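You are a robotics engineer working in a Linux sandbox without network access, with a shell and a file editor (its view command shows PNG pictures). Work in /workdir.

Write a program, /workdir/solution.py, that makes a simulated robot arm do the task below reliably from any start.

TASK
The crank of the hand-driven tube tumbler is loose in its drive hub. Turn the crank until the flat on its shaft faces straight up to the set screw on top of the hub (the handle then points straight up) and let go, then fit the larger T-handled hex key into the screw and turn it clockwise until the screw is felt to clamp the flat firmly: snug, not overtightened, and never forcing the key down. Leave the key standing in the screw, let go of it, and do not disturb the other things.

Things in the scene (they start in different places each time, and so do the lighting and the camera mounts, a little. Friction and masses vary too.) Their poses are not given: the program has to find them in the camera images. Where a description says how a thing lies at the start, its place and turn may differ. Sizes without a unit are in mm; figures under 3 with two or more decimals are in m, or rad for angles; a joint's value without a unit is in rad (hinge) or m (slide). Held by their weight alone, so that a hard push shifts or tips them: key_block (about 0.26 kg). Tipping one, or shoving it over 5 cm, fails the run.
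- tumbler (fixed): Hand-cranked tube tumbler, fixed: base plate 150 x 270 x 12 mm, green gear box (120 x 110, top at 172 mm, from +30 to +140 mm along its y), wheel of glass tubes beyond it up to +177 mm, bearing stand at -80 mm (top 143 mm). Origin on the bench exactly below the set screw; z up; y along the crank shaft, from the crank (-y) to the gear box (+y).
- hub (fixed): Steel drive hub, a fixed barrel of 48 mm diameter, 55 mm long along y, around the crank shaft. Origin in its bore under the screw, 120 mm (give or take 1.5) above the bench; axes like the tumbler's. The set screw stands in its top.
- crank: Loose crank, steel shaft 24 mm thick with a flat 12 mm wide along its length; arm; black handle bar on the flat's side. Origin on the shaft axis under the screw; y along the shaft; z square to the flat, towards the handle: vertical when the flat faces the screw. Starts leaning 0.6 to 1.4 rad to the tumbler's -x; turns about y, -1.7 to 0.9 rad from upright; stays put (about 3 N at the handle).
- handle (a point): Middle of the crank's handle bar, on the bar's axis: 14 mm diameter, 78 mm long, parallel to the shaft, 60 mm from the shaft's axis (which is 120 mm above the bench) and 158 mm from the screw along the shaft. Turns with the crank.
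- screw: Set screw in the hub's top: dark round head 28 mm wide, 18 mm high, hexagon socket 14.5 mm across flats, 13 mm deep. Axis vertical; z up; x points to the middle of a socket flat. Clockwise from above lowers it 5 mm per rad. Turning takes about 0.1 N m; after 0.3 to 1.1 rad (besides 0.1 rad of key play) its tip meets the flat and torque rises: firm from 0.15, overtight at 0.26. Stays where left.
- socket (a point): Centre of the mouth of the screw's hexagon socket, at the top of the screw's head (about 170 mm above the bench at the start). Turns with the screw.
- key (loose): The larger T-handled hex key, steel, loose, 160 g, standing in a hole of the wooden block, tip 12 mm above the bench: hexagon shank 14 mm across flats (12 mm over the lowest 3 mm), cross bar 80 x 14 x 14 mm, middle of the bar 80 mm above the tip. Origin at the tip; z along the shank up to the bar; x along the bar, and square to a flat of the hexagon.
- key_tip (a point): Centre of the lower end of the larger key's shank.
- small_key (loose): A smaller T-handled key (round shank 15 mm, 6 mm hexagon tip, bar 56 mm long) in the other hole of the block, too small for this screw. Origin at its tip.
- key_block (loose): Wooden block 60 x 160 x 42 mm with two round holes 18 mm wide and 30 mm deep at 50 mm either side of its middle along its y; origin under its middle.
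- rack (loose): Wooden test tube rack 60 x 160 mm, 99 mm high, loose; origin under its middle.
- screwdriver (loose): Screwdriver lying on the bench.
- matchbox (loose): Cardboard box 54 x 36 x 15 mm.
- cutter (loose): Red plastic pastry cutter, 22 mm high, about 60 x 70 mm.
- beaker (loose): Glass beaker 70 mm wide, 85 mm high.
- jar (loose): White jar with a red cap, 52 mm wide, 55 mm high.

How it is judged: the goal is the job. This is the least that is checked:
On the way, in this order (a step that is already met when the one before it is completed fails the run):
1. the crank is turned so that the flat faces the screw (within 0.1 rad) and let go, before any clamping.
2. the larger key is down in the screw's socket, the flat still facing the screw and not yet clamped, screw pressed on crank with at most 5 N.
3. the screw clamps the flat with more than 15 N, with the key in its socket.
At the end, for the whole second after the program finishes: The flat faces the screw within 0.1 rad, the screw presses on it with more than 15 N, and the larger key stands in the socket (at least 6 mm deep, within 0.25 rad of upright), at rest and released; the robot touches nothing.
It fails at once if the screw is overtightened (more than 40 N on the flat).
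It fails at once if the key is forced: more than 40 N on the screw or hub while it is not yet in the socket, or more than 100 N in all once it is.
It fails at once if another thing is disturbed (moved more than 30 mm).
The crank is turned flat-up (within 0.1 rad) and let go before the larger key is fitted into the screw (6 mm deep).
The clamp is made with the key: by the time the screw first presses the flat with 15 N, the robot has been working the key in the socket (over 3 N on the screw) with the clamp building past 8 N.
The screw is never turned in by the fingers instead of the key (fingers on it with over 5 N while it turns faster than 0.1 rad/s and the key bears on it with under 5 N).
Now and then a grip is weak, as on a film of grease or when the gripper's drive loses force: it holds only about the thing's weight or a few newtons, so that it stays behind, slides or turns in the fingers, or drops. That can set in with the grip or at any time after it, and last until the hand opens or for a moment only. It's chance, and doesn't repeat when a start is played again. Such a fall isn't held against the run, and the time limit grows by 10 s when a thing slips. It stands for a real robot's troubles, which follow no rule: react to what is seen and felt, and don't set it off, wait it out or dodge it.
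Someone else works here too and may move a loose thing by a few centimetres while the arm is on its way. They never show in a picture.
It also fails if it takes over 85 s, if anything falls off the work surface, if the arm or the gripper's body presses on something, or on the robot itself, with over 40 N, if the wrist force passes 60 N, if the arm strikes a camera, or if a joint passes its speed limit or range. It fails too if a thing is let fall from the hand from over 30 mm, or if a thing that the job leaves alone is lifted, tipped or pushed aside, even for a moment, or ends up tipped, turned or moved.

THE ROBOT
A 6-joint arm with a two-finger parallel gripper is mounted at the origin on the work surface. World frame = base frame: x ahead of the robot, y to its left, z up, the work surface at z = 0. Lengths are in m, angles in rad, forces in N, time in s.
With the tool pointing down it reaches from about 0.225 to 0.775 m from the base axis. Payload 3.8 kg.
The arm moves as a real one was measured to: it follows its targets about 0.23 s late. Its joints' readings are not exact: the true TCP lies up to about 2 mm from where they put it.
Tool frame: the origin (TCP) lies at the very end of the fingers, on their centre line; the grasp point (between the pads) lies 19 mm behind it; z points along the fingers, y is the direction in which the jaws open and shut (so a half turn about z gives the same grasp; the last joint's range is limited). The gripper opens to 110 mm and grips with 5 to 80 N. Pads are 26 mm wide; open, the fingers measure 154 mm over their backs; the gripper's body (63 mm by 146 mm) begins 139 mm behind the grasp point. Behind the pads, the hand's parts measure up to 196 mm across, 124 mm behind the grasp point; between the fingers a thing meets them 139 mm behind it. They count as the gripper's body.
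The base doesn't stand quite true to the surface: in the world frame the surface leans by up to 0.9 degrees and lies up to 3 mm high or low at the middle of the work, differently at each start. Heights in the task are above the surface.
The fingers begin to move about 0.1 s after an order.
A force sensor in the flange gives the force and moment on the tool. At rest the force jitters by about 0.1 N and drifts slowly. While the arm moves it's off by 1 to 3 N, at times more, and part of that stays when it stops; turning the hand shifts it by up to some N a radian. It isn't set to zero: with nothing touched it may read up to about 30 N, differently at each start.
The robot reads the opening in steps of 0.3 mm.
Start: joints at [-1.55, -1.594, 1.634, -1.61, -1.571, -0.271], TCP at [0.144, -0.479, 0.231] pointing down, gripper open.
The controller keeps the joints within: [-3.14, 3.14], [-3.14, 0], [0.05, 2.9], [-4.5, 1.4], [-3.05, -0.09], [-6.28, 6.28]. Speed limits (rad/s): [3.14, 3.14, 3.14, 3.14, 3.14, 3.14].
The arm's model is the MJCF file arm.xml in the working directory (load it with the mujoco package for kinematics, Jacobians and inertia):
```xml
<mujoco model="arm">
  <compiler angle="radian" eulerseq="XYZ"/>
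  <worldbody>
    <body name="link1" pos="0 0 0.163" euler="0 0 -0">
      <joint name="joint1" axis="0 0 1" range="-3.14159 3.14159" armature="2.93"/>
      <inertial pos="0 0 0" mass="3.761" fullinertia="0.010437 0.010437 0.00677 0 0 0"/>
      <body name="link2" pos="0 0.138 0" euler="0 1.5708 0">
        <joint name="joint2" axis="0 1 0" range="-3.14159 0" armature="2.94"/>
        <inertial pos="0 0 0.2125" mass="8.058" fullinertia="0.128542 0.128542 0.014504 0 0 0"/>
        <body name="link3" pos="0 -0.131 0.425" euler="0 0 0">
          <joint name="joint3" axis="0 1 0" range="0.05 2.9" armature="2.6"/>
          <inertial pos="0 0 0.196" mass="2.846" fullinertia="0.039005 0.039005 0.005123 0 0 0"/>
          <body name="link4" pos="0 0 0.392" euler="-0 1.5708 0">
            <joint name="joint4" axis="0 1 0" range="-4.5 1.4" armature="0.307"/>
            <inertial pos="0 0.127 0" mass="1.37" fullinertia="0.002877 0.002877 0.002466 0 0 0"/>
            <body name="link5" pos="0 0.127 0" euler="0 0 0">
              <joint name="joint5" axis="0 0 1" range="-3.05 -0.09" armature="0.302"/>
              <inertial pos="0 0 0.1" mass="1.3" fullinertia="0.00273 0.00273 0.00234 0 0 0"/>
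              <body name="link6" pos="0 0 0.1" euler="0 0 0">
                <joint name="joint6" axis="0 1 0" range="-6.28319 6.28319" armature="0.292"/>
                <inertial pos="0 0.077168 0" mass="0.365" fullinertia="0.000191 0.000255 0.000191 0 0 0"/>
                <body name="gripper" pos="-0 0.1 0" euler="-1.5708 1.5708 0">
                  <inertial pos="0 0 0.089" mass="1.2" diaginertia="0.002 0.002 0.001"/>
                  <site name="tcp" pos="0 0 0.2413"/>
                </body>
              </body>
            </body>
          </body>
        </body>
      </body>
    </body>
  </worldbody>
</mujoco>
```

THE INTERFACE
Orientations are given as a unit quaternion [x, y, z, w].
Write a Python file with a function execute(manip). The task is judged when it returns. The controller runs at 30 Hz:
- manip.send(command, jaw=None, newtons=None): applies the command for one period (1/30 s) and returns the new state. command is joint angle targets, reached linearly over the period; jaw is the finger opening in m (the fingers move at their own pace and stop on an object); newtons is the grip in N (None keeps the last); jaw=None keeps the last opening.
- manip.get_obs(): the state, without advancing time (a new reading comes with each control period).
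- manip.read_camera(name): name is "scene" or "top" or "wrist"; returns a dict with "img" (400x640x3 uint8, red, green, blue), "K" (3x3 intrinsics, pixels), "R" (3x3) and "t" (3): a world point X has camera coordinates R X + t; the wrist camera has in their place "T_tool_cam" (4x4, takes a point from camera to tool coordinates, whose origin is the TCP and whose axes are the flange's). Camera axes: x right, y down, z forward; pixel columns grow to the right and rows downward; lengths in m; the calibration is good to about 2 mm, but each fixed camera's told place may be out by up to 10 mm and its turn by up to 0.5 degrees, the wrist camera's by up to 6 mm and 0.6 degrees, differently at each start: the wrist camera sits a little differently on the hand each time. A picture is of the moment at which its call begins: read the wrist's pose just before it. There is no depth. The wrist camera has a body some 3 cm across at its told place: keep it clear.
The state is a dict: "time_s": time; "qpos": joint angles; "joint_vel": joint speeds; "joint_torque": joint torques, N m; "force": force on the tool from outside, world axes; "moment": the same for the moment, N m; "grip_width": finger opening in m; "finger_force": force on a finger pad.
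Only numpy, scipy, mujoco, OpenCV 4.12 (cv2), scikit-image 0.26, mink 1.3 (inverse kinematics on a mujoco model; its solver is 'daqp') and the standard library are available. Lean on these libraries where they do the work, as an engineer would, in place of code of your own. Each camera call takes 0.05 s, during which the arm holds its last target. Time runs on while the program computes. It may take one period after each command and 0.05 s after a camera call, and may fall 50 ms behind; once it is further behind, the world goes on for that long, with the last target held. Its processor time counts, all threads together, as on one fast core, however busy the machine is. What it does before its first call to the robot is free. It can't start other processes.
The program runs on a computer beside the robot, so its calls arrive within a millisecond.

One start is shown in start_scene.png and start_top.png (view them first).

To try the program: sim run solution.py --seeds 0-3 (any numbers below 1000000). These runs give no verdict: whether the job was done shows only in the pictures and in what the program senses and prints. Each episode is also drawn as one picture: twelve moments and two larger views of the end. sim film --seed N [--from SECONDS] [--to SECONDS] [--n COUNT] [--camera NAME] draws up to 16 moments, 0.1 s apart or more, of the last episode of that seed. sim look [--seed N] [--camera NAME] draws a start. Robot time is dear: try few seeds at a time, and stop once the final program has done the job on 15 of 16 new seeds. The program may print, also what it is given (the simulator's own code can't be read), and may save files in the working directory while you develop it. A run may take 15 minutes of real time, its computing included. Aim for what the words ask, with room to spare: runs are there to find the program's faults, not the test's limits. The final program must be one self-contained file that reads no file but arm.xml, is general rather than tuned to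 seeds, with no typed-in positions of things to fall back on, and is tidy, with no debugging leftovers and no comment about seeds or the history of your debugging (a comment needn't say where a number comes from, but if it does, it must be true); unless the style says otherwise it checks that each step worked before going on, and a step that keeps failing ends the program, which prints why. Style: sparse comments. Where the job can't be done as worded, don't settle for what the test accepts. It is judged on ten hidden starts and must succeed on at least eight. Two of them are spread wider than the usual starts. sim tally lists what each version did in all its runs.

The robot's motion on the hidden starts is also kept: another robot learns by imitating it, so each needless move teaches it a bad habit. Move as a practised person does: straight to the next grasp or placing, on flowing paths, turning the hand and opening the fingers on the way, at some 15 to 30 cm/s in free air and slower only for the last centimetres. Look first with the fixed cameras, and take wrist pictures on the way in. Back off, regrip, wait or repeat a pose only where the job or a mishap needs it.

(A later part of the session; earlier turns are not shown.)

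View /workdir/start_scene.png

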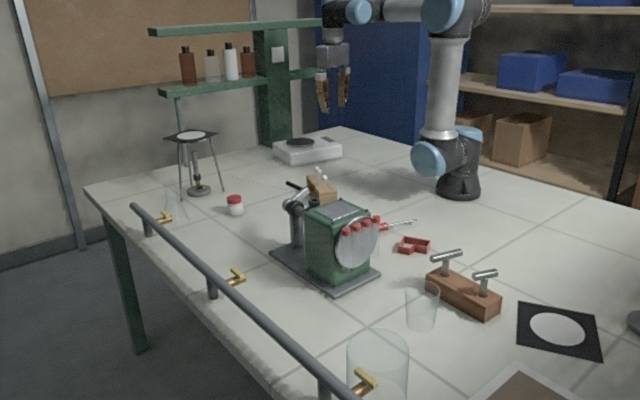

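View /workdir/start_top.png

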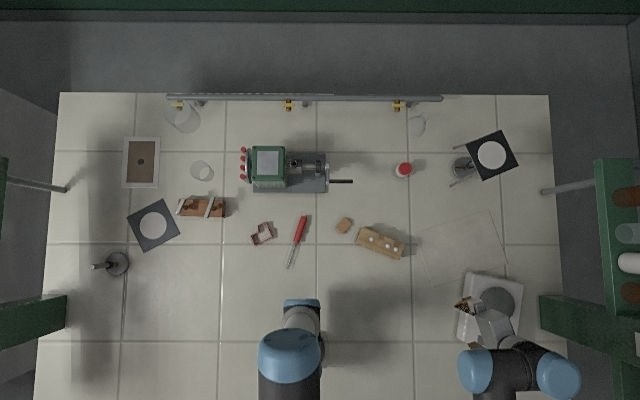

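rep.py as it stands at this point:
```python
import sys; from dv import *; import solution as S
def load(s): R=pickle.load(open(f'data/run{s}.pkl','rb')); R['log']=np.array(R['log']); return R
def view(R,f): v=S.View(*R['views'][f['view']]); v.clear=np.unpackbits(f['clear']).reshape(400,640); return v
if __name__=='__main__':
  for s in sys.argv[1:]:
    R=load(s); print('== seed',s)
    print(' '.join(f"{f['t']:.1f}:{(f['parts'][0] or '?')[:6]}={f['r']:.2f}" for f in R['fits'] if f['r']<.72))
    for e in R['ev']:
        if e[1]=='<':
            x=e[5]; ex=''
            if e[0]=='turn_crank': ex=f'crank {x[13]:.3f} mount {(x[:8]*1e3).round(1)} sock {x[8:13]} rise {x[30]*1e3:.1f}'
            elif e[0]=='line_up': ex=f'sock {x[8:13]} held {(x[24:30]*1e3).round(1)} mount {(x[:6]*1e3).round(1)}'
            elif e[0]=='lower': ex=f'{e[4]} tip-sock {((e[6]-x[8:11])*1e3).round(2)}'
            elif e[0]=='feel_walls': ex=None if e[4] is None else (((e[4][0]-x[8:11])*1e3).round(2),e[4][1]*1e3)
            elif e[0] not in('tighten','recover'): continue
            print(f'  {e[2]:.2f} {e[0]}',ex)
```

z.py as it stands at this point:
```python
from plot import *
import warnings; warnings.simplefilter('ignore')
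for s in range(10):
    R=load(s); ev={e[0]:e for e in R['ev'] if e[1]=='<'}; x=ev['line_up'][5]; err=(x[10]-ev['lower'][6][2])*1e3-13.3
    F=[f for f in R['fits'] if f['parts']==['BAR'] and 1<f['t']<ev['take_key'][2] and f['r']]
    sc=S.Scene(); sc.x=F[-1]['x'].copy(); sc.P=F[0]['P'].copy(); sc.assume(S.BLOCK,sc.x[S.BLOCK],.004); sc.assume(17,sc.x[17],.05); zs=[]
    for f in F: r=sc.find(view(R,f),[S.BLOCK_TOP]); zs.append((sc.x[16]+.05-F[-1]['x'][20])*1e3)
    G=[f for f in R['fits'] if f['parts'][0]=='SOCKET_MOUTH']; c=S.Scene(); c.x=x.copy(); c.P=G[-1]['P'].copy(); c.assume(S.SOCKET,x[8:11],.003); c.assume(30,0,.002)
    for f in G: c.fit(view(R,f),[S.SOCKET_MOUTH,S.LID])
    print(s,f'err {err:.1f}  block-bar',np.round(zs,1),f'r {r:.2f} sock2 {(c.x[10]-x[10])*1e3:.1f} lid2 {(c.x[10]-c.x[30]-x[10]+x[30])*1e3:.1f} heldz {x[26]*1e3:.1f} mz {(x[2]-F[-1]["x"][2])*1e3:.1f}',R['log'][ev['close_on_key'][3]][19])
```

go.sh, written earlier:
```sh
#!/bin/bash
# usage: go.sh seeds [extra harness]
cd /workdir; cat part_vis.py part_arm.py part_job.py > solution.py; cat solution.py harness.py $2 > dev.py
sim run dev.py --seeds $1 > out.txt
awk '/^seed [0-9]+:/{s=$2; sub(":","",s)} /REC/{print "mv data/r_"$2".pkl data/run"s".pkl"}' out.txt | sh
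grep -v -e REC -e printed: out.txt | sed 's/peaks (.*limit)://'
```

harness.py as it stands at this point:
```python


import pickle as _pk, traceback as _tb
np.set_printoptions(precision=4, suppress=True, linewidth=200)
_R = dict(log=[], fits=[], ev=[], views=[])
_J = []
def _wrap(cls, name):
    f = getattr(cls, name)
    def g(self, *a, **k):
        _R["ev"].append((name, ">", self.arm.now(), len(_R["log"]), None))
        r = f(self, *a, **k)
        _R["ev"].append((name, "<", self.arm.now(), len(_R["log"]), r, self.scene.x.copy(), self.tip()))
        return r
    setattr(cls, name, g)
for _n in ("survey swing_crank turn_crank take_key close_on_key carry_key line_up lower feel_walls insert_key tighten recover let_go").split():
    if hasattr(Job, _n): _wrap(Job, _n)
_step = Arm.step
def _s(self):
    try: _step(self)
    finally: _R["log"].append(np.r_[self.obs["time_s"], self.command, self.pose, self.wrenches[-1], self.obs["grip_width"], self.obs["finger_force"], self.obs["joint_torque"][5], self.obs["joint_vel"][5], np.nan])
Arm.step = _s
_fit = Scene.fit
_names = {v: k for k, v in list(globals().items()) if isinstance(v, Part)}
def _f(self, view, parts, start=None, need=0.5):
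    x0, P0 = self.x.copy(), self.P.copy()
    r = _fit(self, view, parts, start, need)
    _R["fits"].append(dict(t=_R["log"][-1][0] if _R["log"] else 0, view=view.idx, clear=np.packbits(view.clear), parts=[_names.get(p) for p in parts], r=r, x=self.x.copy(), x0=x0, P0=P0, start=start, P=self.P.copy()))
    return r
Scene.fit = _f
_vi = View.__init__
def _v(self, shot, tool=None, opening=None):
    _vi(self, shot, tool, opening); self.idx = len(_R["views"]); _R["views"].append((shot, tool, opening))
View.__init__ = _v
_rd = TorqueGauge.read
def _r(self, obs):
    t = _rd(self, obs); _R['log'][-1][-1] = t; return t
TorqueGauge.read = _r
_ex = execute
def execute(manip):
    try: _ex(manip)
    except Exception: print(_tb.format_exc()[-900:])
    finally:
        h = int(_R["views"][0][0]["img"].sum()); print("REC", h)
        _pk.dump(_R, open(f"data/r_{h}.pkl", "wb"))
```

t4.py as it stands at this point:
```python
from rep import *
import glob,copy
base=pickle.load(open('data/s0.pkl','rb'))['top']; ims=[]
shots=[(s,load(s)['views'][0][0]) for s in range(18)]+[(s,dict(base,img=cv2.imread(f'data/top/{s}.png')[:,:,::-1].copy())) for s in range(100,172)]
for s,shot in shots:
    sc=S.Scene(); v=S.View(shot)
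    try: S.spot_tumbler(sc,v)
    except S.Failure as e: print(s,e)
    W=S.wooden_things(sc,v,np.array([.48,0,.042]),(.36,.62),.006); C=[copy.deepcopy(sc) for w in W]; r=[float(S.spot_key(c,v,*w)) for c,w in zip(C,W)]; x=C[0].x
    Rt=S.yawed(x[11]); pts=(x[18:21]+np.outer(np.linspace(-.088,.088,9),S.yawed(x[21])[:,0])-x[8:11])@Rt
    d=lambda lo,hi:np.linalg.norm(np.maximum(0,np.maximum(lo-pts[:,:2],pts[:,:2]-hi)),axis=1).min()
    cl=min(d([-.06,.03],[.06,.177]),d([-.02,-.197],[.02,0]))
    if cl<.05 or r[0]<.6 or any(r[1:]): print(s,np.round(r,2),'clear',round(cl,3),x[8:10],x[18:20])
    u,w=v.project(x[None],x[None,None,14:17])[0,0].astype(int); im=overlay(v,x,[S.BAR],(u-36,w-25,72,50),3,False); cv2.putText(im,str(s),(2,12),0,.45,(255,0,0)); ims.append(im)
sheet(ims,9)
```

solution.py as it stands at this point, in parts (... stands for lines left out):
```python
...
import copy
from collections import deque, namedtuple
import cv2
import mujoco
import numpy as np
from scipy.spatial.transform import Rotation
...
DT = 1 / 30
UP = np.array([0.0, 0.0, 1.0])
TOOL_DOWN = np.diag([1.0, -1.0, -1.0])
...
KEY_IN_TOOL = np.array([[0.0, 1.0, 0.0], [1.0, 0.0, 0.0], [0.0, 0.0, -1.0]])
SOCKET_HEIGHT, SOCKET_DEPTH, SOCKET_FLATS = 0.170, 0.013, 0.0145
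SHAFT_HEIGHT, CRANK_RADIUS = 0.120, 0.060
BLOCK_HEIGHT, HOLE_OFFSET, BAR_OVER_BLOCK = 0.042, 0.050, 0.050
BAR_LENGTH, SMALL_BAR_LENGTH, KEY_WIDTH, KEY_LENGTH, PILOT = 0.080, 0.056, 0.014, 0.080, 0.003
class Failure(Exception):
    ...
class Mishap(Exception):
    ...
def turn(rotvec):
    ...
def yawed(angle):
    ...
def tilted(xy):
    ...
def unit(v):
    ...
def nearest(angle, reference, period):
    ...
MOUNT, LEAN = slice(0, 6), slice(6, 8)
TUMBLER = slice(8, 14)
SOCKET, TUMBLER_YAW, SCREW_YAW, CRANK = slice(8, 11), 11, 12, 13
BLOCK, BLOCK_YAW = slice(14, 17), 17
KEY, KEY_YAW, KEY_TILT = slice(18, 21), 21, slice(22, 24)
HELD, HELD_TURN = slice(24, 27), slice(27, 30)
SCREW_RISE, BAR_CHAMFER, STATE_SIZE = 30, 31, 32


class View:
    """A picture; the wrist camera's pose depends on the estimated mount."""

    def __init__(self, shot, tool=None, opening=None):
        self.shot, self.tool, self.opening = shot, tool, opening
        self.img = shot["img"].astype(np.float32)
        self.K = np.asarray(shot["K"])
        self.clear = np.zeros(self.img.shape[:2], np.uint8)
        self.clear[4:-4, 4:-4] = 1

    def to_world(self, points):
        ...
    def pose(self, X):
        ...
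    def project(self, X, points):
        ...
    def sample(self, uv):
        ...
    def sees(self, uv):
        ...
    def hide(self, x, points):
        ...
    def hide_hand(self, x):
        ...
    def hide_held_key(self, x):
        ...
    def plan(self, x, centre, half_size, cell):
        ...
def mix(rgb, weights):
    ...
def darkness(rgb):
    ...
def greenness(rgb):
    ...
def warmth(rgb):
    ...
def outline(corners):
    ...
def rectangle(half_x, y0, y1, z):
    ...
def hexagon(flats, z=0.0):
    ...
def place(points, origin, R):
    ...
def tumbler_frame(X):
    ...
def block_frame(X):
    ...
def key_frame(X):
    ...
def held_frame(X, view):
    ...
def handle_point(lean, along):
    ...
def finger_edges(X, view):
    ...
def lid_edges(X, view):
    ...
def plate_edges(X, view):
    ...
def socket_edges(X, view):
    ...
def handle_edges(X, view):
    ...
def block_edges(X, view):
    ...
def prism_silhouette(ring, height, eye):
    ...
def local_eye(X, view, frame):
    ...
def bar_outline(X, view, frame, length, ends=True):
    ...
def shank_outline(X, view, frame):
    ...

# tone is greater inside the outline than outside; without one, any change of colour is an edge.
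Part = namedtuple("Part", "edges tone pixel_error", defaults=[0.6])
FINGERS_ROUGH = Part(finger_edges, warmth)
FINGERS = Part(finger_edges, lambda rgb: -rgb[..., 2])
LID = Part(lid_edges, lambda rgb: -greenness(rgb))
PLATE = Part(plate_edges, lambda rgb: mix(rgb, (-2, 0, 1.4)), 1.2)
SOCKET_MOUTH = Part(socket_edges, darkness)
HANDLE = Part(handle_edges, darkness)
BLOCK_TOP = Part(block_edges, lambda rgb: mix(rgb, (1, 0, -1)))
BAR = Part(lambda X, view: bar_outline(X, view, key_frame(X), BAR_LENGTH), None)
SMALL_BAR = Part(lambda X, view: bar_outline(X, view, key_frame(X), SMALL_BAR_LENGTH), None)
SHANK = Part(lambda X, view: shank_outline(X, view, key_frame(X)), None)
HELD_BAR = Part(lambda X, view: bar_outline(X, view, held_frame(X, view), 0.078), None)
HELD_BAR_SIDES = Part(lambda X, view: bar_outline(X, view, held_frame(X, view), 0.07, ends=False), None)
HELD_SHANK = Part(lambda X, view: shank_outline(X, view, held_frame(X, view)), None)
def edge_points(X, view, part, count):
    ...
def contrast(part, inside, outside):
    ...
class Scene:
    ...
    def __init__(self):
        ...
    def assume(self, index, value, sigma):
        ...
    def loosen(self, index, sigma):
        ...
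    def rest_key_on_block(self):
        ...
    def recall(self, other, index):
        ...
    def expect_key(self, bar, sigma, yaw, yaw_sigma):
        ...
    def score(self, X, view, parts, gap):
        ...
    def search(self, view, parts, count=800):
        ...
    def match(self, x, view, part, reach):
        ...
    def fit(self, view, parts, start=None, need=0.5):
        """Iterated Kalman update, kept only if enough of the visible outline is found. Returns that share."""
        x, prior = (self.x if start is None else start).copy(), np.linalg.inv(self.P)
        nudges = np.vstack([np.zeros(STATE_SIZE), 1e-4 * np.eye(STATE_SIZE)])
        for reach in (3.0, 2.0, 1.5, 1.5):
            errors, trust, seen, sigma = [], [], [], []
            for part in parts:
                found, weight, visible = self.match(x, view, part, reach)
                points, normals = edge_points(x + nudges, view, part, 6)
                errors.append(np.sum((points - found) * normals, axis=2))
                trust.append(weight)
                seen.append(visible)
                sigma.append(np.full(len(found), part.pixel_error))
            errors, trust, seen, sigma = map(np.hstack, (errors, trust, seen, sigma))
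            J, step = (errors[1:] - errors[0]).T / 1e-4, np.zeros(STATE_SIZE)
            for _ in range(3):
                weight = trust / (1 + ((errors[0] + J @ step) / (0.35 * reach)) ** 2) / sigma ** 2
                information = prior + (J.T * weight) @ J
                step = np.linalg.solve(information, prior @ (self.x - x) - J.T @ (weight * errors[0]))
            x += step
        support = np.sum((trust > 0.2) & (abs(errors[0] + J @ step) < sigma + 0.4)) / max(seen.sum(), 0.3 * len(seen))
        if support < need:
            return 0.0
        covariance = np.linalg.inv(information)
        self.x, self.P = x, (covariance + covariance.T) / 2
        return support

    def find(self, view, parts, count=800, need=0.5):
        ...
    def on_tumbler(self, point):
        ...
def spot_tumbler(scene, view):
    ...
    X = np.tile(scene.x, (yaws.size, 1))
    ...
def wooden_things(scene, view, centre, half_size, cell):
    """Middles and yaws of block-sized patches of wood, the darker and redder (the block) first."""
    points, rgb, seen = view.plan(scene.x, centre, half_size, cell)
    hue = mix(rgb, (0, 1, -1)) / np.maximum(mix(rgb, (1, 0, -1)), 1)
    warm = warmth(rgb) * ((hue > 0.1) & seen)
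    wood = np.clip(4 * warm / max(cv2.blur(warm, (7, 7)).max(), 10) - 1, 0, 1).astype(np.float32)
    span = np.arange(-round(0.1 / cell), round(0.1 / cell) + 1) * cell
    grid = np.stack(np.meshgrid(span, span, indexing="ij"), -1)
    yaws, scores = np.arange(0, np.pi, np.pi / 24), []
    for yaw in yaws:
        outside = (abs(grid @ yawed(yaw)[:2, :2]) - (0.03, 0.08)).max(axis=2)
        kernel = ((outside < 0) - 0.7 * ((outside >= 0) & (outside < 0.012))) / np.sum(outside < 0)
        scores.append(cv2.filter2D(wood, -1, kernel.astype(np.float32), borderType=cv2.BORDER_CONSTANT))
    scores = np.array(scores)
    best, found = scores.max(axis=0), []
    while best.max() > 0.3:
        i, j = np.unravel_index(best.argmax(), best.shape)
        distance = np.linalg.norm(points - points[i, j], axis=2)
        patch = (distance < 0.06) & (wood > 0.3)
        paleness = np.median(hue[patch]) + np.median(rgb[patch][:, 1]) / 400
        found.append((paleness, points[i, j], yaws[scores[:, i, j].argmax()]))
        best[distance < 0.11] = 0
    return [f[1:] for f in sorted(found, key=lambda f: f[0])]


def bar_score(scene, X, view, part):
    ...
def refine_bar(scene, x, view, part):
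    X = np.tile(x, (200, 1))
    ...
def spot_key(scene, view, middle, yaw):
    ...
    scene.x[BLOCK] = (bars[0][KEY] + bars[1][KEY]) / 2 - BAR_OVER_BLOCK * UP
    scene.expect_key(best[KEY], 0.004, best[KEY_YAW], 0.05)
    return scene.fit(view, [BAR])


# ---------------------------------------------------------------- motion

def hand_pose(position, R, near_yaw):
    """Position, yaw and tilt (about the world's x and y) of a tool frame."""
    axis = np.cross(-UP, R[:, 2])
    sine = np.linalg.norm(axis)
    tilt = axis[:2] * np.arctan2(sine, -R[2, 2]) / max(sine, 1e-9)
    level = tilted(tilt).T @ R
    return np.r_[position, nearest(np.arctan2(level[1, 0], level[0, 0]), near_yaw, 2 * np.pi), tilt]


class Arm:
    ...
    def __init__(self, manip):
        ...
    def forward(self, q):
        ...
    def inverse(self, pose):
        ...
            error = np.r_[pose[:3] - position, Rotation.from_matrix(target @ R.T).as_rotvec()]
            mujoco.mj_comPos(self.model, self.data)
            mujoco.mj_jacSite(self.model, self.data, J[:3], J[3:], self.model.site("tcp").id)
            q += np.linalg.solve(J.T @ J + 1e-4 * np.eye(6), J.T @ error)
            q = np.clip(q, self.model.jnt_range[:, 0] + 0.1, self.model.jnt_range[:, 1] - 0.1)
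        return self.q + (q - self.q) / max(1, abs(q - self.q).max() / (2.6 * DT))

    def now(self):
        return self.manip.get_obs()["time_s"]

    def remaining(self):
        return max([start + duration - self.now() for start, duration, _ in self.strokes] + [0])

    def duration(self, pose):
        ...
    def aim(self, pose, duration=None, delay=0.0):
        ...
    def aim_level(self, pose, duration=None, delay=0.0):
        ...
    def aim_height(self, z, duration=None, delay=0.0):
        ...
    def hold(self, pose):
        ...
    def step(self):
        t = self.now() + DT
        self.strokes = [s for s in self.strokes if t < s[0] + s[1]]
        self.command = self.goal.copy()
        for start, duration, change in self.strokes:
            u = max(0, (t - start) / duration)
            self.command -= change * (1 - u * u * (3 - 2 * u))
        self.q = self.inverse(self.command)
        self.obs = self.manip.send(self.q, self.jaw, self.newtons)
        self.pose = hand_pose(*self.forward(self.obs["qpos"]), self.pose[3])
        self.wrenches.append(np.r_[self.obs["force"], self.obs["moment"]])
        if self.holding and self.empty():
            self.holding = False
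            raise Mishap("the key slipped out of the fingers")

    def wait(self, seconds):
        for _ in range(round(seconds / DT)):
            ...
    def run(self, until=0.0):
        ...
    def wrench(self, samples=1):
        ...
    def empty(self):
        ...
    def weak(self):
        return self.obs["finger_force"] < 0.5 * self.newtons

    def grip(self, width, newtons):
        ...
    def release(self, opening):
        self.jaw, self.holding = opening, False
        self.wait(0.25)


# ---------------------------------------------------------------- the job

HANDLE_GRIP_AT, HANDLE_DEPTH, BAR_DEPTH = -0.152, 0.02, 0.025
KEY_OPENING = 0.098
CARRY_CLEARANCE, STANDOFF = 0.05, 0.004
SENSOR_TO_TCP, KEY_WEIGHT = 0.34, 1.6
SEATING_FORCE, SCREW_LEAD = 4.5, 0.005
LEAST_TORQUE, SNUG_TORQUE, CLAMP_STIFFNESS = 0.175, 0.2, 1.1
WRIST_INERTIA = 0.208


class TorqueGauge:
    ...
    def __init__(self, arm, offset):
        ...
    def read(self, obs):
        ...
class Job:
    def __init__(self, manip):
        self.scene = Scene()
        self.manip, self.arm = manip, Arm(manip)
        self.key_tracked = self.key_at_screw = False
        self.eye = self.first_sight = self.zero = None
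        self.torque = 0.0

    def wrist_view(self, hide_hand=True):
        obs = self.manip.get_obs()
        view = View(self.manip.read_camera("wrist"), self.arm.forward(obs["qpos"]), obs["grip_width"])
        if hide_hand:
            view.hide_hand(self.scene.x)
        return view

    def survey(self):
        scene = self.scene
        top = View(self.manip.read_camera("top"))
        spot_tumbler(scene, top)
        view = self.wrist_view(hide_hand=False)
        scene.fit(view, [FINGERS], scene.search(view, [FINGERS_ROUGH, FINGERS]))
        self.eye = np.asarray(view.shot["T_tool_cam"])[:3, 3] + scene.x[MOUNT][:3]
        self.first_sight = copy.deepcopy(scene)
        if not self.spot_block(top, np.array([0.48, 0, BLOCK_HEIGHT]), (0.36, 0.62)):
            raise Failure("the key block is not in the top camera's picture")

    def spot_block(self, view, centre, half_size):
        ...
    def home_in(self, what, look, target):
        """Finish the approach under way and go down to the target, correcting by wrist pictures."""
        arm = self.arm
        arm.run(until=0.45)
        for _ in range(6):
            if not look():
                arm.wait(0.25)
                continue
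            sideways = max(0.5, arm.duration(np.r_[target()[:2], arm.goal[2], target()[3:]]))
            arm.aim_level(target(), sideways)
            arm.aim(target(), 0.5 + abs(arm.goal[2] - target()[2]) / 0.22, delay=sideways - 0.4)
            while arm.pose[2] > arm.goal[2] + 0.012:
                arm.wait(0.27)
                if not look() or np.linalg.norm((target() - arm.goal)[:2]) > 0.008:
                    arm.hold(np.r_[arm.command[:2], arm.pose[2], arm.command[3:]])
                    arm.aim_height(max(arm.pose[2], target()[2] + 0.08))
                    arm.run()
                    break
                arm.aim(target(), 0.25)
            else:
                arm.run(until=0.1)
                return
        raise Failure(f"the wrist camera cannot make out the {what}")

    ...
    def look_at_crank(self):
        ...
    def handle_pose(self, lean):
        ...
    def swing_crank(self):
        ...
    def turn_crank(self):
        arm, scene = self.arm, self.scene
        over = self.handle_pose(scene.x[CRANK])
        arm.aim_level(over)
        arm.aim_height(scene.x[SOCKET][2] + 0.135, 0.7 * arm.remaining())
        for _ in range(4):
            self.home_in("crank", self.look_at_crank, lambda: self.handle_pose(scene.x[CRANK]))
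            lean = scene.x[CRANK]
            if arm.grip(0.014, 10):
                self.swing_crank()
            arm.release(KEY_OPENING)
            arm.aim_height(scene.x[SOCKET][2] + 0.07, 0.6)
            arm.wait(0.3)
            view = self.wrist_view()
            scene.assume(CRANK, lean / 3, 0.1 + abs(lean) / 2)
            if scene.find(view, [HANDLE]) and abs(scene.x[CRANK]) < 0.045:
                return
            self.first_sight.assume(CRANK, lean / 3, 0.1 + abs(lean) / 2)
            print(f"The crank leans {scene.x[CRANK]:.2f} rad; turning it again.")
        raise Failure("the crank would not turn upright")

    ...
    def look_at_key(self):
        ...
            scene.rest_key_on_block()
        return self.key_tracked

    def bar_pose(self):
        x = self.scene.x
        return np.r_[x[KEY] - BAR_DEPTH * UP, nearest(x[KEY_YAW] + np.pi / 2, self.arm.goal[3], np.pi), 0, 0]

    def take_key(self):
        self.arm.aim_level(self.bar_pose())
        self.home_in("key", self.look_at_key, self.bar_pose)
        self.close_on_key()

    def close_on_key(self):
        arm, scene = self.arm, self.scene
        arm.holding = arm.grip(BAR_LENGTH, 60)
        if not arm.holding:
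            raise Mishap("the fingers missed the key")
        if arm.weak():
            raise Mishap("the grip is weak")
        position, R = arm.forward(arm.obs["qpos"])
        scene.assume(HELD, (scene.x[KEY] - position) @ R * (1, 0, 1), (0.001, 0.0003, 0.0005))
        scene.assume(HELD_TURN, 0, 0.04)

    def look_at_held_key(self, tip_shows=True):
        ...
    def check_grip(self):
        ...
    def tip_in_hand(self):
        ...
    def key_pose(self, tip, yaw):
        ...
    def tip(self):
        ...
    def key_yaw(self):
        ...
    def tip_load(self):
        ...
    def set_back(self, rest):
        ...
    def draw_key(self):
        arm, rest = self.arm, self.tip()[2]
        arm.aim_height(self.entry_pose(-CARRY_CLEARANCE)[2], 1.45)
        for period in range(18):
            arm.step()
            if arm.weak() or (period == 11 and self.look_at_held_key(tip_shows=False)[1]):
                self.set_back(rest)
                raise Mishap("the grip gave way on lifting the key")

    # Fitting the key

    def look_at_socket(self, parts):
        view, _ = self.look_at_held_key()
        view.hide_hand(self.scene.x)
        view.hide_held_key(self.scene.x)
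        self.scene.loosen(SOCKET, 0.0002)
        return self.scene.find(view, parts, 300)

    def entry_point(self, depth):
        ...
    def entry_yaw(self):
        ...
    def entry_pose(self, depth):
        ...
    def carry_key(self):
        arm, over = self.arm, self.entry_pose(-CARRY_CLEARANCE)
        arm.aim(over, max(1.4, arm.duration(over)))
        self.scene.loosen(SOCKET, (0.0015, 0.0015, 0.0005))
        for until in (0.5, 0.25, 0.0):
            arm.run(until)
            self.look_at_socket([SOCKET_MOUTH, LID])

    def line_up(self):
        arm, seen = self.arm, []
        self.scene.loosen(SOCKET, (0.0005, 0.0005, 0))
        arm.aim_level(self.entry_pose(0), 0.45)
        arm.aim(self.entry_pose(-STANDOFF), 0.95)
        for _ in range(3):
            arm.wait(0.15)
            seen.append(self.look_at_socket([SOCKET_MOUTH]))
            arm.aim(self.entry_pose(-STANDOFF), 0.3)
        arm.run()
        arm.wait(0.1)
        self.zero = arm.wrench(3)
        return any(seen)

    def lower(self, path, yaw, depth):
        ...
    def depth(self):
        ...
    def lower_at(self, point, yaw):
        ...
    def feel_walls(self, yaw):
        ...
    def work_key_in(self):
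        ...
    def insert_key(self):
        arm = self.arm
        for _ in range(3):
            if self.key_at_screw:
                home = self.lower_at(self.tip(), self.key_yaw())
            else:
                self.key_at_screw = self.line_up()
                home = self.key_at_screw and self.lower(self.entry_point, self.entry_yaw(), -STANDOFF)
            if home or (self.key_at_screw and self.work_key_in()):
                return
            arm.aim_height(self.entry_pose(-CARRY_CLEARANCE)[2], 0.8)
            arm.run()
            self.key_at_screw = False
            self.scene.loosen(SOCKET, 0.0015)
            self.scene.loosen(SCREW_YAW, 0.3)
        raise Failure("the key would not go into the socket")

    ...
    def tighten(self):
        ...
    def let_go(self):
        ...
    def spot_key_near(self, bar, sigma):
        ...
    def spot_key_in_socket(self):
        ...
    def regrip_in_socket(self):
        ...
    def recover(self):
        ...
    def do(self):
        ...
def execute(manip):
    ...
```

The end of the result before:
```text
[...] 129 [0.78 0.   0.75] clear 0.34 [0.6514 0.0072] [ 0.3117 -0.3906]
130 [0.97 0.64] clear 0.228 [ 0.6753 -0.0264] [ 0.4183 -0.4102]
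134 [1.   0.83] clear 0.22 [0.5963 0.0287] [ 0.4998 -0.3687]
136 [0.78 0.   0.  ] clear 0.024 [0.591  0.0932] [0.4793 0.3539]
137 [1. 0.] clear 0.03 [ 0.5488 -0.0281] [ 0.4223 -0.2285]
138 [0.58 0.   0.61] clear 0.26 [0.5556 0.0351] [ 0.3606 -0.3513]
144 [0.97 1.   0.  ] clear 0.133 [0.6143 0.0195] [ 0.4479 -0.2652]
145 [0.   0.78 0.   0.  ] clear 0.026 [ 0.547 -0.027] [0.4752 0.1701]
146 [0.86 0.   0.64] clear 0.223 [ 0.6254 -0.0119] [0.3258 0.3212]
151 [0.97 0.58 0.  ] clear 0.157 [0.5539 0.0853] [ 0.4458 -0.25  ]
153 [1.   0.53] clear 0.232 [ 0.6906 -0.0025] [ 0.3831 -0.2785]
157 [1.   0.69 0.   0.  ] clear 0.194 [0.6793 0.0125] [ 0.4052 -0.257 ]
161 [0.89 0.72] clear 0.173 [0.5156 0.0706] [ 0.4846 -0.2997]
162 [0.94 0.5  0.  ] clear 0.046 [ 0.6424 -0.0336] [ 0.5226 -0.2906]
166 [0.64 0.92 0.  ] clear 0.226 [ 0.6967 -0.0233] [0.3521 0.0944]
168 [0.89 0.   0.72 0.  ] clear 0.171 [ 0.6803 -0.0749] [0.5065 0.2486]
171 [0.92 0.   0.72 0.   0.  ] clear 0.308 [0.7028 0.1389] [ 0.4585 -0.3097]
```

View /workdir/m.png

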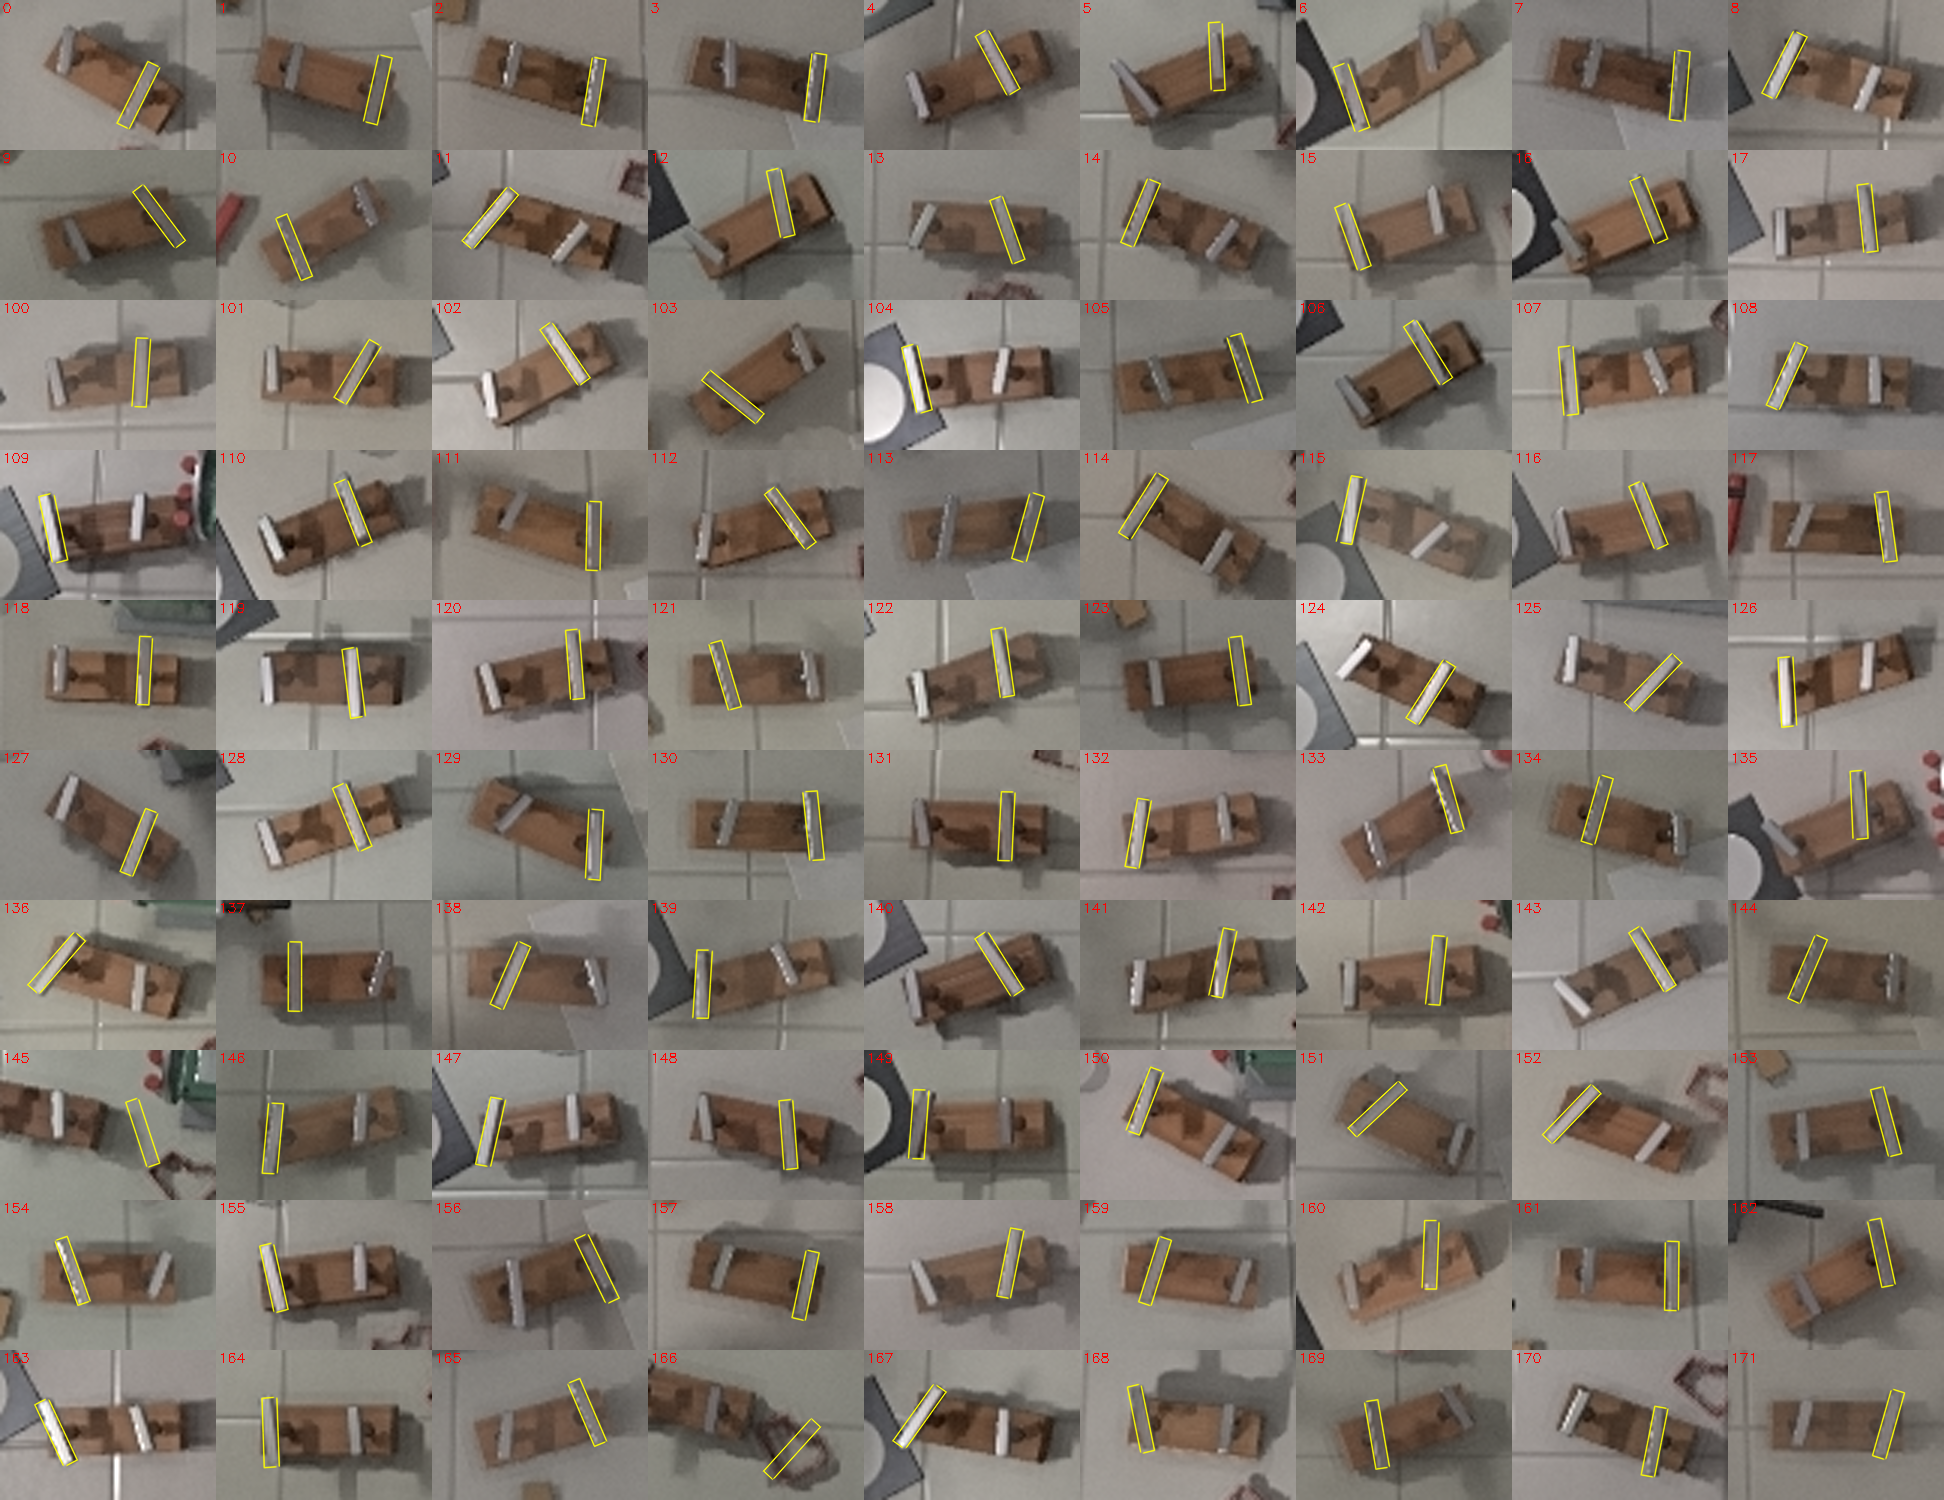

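```bash
cd /workdir; export OMP_NUM_THREADS=1; python - <<'E'
def rep(a,b):
    global s
    assert a in s,a
    s=s.replace(a,b)
s=open('part_vis.py').read()
rep('''def __init__(self, shot, tool=None, opening=None):
        self.shot, self.tool, self.opening = shot, tool, opening
''','''def __init__(self, shot, tool=None, opening=None, speed=0.0):
        self.shot, self.tool, self.opening = shot, tool, opening
        self.blur = np.hypot(1, speed / 0.15)
''')
rep("np.full(len(found), part.pixel_error)","np.full(len(found), part.pixel_error)")
rep("/ sigma ** 2","/ (sigma * view.blur) ** 2")
rep("        if support < need:","        if support < need or (x - self.x) @ prior @ (x - self.x) > 40:")
rep("kept only if enough of the visible outline is found. Returns that share.","kept if plausible and enough of the outline is found. Returns that share.")
rep("SOCKET_MOUTH = Part(socket_edges, darkness)","SOCKET_MOUTH = Part(socket_edges, darkness)\nSOCKET_ROUGH = Part(socket_edges, lambda rgb: 3000 / (20 - darkness(rgb)))")
rep("found.append((paleness, ","found.append((paleness + 1.2 * max(0, 0.6 - best[i, j]), ")
open('part_vis.py','w').write(s)

s=open('part_arm.py').read()
rep('''    def now(self)''','''    def speed(self, obs):
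        ahead = self.forward(obs["qpos"] + DT * np.asarray(obs["joint_vel"]))[0]
        return np.linalg.norm(ahead - self.forward(obs["qpos"])[0]) / DT

    def now(self)''')
rep('''            raise Mishap("the key slipped out of the fingers")
''','''            raise Mishap("the key slipped out of the fingers")
        if self.holding and self.weak():
            self.newtons = HARDEST_GRIP
''')
rep("< 0.5 * self.newtons","< 0.5 * KEY_GRIP")
rep("def hand_pose(","HANDLE_GRIP, KEY_GRIP, HARDEST_GRIP = 10, 60, 80\n\n\ndef hand_pose(")
open('part_arm.py','w').write(s)

s=open('part_job.py').read()
rep('''        view = View(self.manip.read_camera("wrist"), self.arm.forward(obs["qpos"]), obs["grip_width"])
''','''        shot = self.manip.read_camera("wrist")
        view = View(shot, self.arm.forward(obs["qpos"]), obs["grip_width"], self.arm.speed(obs))
''')
rep("arm.grip(0.014, 10)","arm.grip(HANDLE_WIDTH, HANDLE_GRIP)"); rep("arm.grip(BAR_LENGTH, 60)","arm.grip(BAR_LENGTH, KEY_GRIP)")
rep("HANDLE_GRIP_AT, HANDLE_DEPTH, BAR_DEPTH = -0.152, 0.02, 0.025\nKEY_OPENING = 0.098","HANDLE_WIDTH, HANDLE_GRIP_AT, HANDLE_DEPTH = 0.014, -0.152, 0.02\nKEY_OPENING, BAR_DEPTH, FINGER_REACH = 0.098, 0.025, 0.09")
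rep("        arm.run(until=0.45)\n","        arm.run(until=0.35)\n")
rep('''    def take_key(self):
        self.arm.aim_level(self.bar_pose())
        self.home_in("key", self.look_at_key, self.bar_pose)
        self.close_on_key()
''','''    def gap_to_tumbler(self, points):
        x = self.scene.x
        local = ((points - x[SOCKET]) @ yawed(x[TUMBLER_YAW]))[..., :2]
        return min(np.linalg.norm(local - np.clip(local, *box), axis=-1).min() for box in TUMBLER_BOXES)

    def finger_room(self, twist):
        """Gap between the tumbler and the open fingers, were the key turned by so much."""
        x = self.scene.x
        fingers = np.array([(a, b, 0) for a in np.linspace(-1, 1, 13) * FINGER_REACH for b in (-0.014, 0.014)])
        return self.gap_to_tumbler(x[KEY] + fingers @ yawed(x[KEY_YAW] + twist).T)

    def key_approach(self):
        """The grasp by the bar's ends or, if the tumbler is in its way, the one across the bar."""
        arm, x = self.arm, self.scene.x
        self.cramped = self.finger_room(0) < (0.011 if self.cramped else 0.005)
        if arm.pose[2] > 0.13:
            arm.jaw = 0.045 if self.cramped and arm.pose[2] < 0.2 else KEY_OPENING
        if not self.cramped:
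            return self.bar_pose()
        return np.r_[x[KEY] - 0.006 * UP, nearest(x[KEY_YAW], arm.goal[3], np.pi), 0, 0]

    def swivel_key(self):
        """Turn the key in its hole until there is room for the fingers at the ends of its bar."""
        arm, scene = self.arm, self.scene
        twist = max(np.arange(-1.6, 1.61, 0.05), key=lambda a: min(self.finger_room(a), 0.02) - 0.001 * abs(a))
        if arm.grip(KEY_WIDTH, HANDLE_GRIP):
            arm.aim(arm.goal + (0, 0, 0, twist, 0, 0))
            arm.run()
            arm.wait(0.15)
            scene.expect_key(scene.x[KEY].copy(), (0.003, 0.003, 0.001), scene.x[KEY_YAW] + twist, 0.1)
        arm.release(0.028)
        arm.aim_height(scene.x[SOCKET][2] + 0.02)
        arm.aim_level(self.bar_pose(), delay=0.25)
        arm.run(until=0.8)
        arm.jaw = KEY_OPENING

    def take_key(self):
        self.arm.aim_level(self.key_approach())
        for _ in range(3):
            self.home_in("key", self.look_at_key, self.key_approach)
            if not self.cramped:
                self.close_on_key()
                return
            self.swivel_key()
        raise Failure("the key stands too close to the tumbler to be taken")
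''')
rep("np.linalg.norm((target() - arm.goal)[:2]) > 0.008","np.any(abs(target() - arm.goal)[:4] > (0.008, 0.008, 0.02, 0.25))")
rep("self.key_tracked = self.key_at_screw = False","self.key_tracked = self.cramped = self.key_at_screw = False")
rep("self.eye = self.first_sight","self.eye = self.last_sure"); s=s.replace("first_sight","last_sure")
rep("CARRY_CLEARANCE, STANDOFF","TUMBLER_BOXES = (((-0.06, 0.03), (0.06, 0.177)), ((-0.02, -0.197), (0.02, 0.03)))\nCARRY_CLEARANCE, STANDOFF")
rep('''< 0.045:
                return''','''< 0.045:
                self.last_sure = copy.deepcopy(scene)
                return''')
rep('''                raise Mishap("the grip gave way on lifting the key")
''','''                raise Mishap("the grip gave way on lifting the key")
        while self.tip()[2] < self.scene.x[SOCKET][2] - self.gap_to_tumbler(self.tip()):
            arm.step()
''')
rep("def look_at_socket(self, parts):","def look_at_socket(self):")
rep("return self.scene.find(view, parts, 300)","return self.scene.fit(view, [SOCKET_MOUTH], self.scene.search(view, [SOCKET_ROUGH], 400), need=0.7)")
rep("self.look_at_socket([SOCKET_MOUTH, LID])","self.look_at_socket()"); rep("self.look_at_socket([SOCKET_MOUTH])","self.look_at_socket()")
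rep("(0.5, 0.25, 0.0)","(0.25, 0.0)")
rep("(0.0015, 0.0015, 0.0005)","(0.0012, 0.0012, 0.0005)")
rep("self.scene.loosen(SOCKET, (0.0005, 0.0005, 0))","self.scene.loosen(SOCKET, (0.0007, 0.0007, 0))")
rep('''            self.scene.loosen(SOCKET, 0.0015)
''','''            self.scene.recall(self.last_sure, TUMBLER)
            self.scene.loosen(SOCKET, 0.0015)
''')
open('part_job.py','w').write(s)
s=open('harness.py').read()
rep('''opening=None):
    _vi(self, shot, tool, opening)''','''opening=None, speed=0.):
    _vi(self, shot, tool, opening, speed)'''); rep("append((shot, tool, opening))","append((shot, tool, opening, speed))")
open('harness.py','w').write(s)
E
cat part_vis.py part_arm.py part_job.py > solution.py
sed 's/return \[f\[1:\] for/return [f[1:]+f[:1] for/' solution.py > tmp_s.py
cat > z.py <<'E'
from rep import *; import tmp_s as T
base=pickle.load(open('data/s0.pkl','rb'))['top']; o=[]
for s,shot in [(s,load(s)['views'][0][0]) for s in range(18)]+[(s,dict(base,img=cv2.imread(f'data/top/{s}.png')[:,:,::-1].copy())) for s in range(100,172)]:
    sc=T.Scene(); v=T.View(shot); W=T.wooden_things(sc,v,np.array([.48,0,.042]),(.36,.62),.006); r=T.spot_key(sc,v,*W[0][:2])
    o.append((round(float(W[1][2]-W[0][2]),2) if len(W)>1 else 9,s,round(float(r),2)))
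print(sorted(o)[:12],min(a[2] for a in o))
E
python z.py; for k in 15 17 118; do ./go.sh $k; done; python rep.py 15 17 118
```

```text
[(0.11, 0, 1.0), (0.12, 6, 0.86), (0.13, 135, 0.75), (0.14, 9, 0.97), (0.14, 106, 0.69), (0.15, 150, 0.92), (0.15, 166, 0.92), (0.16, 12, 0.94), (0.16, 100, 0.78), (0.16, 122, 0.72), (0.16, 143, 0.75), (0.17, 105, 0.83)] 0.67
seed 15: ran (25.1 s)
   {'wrist_N': 10.02, 'joint_speed': 0.37}
    The screw is snug at 0.21 N m and the key stands in it.
seed 15 drawn, picture: /workdir/pics/film_43_15.png
1 run
seed 17: ran (21.3 s)
   {'wrist_N': 9.15, 'joint_speed': 0.31}
    The screw is snug at 0.20 N m and the key stands in it.
seed 17 drawn, picture: /workdir/pics/film_44_17.png
1 run
seed 118: ran (29.1 s)
   {'wrist_N': 7.81, 'joint_speed': 0.49}
    At 15.9 s the grip gave way on lifting the key.
    The screw is snug at 0.20 N m and the key stands in it.
seed 118 drawn, picture: /workdir/pics/film_45_118.png
1 run
== seed 15
2.6:HANDLE=0.00 8.7:BLOCK_=0.00 9.0:BAR=0.00 9.0:BAR=0.69 9.3:BAR=0.00 10.0:BLOCK_=0.69 10.3:BLOCK_=0.58 12.6:SOCKET=0.00 12.8:HELD_S=0.67 13.0:HELD_B=0.62 21.1:HELD_B=0.71
  7.35 turn_crank crank 0.005 mount [ 0.9 -4.4  4.4  2.7 -5.4 -4.9 -4.6 -2.9] sock [ 0.5926  0.135   0.1685 -0.1941  0.5706] rise -0.9
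  13.95 line_up sock [ 0.5906  0.1351  0.1683 -0.194   0.6497] held [ -0.2   0.  -25.8  -6.4  11.8  -6.4] mount [ 0.8 -4.4  5.   2.4 -5.  -5.1]
  14.77 lower False tip-sock [ 0.12 -0.11 -2.27]
  16.73 feel_walls (array([-0.04,  0.03, -0.77]), np.float64(1.2188692880862624))
  17.48 lower False tip-sock [ 0.08 -0.02 -2.51]
  19.13 lower True tip-sock [  0.43   0.09 -11.54]
  22.72 tighten 
== seed 17
8.0:BLOCK_=0.00 8.3:BLOCK_=0.00 8.7:BLOCK_=0.47 9.0:BLOCK_=0.47 9.3:BLOCK_=0.00 9.6:BLOCK_=0.00
  6.22 turn_crank crank 0.004 mount [  3.4  -0.9   5.2  -7.2   2.9 -13.6   3.4  -8.3] sock [ 0.6328  0.0088  0.1719 -0.0615  0.9813] rise -0.3
  13.48 line_up sock [ 0.6319  0.0088  0.1716 -0.0599  1.012 ] held [  0.1  -0.3 -24.8 -14.3   8.8  -5.7] mount [  3.5  -0.7   5.2  -6.9   2.3 -15.6]
  15.30 lower True tip-sock [  0.09   0.09 -14.32]
  18.92 tighten 
== seed 118
8.2:BLOCK_=0.00 8.6:BLOCK_=0.00 8.9:BLOCK_=0.00 9.2:BLOCK_=0.00 9.5:BLOCK_=0.00 13.6:BLOCK_=0.00 13.9:BLOCK_=0.00 14.2:BLOCK_=0.00 14.6:BLOCK_=0.00 14.9:BLOCK_=0.00 16.4:BLOCK_=0.00 19.4:SOCKET=0.00 19.6:SOCKET=0.00 25.6:HELD_B=0.71
  6.45 turn_crank crank 0.007 mount [  0.6  -1.3  -0.9  -2.5  -1.1 -11.2  -1.7  -4.9] sock [ 0.6358  0.0213  0.1702 -0.1241 -0.1565] rise 0.0
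  16.40 recover 
  20.72 line_up sock [ 0.6346  0.0209  0.1694 -0.1246 -0.1683] held [ -0.2  -0.1 -25.2   5.6  -2.9   5.7] mount [  0.6  -1.5  -0.5  -3.2  -1.5 -10.5]
  22.60 lower True tip-sock [  0.34  -0.24 -15.23]
  26.72 tighten
```

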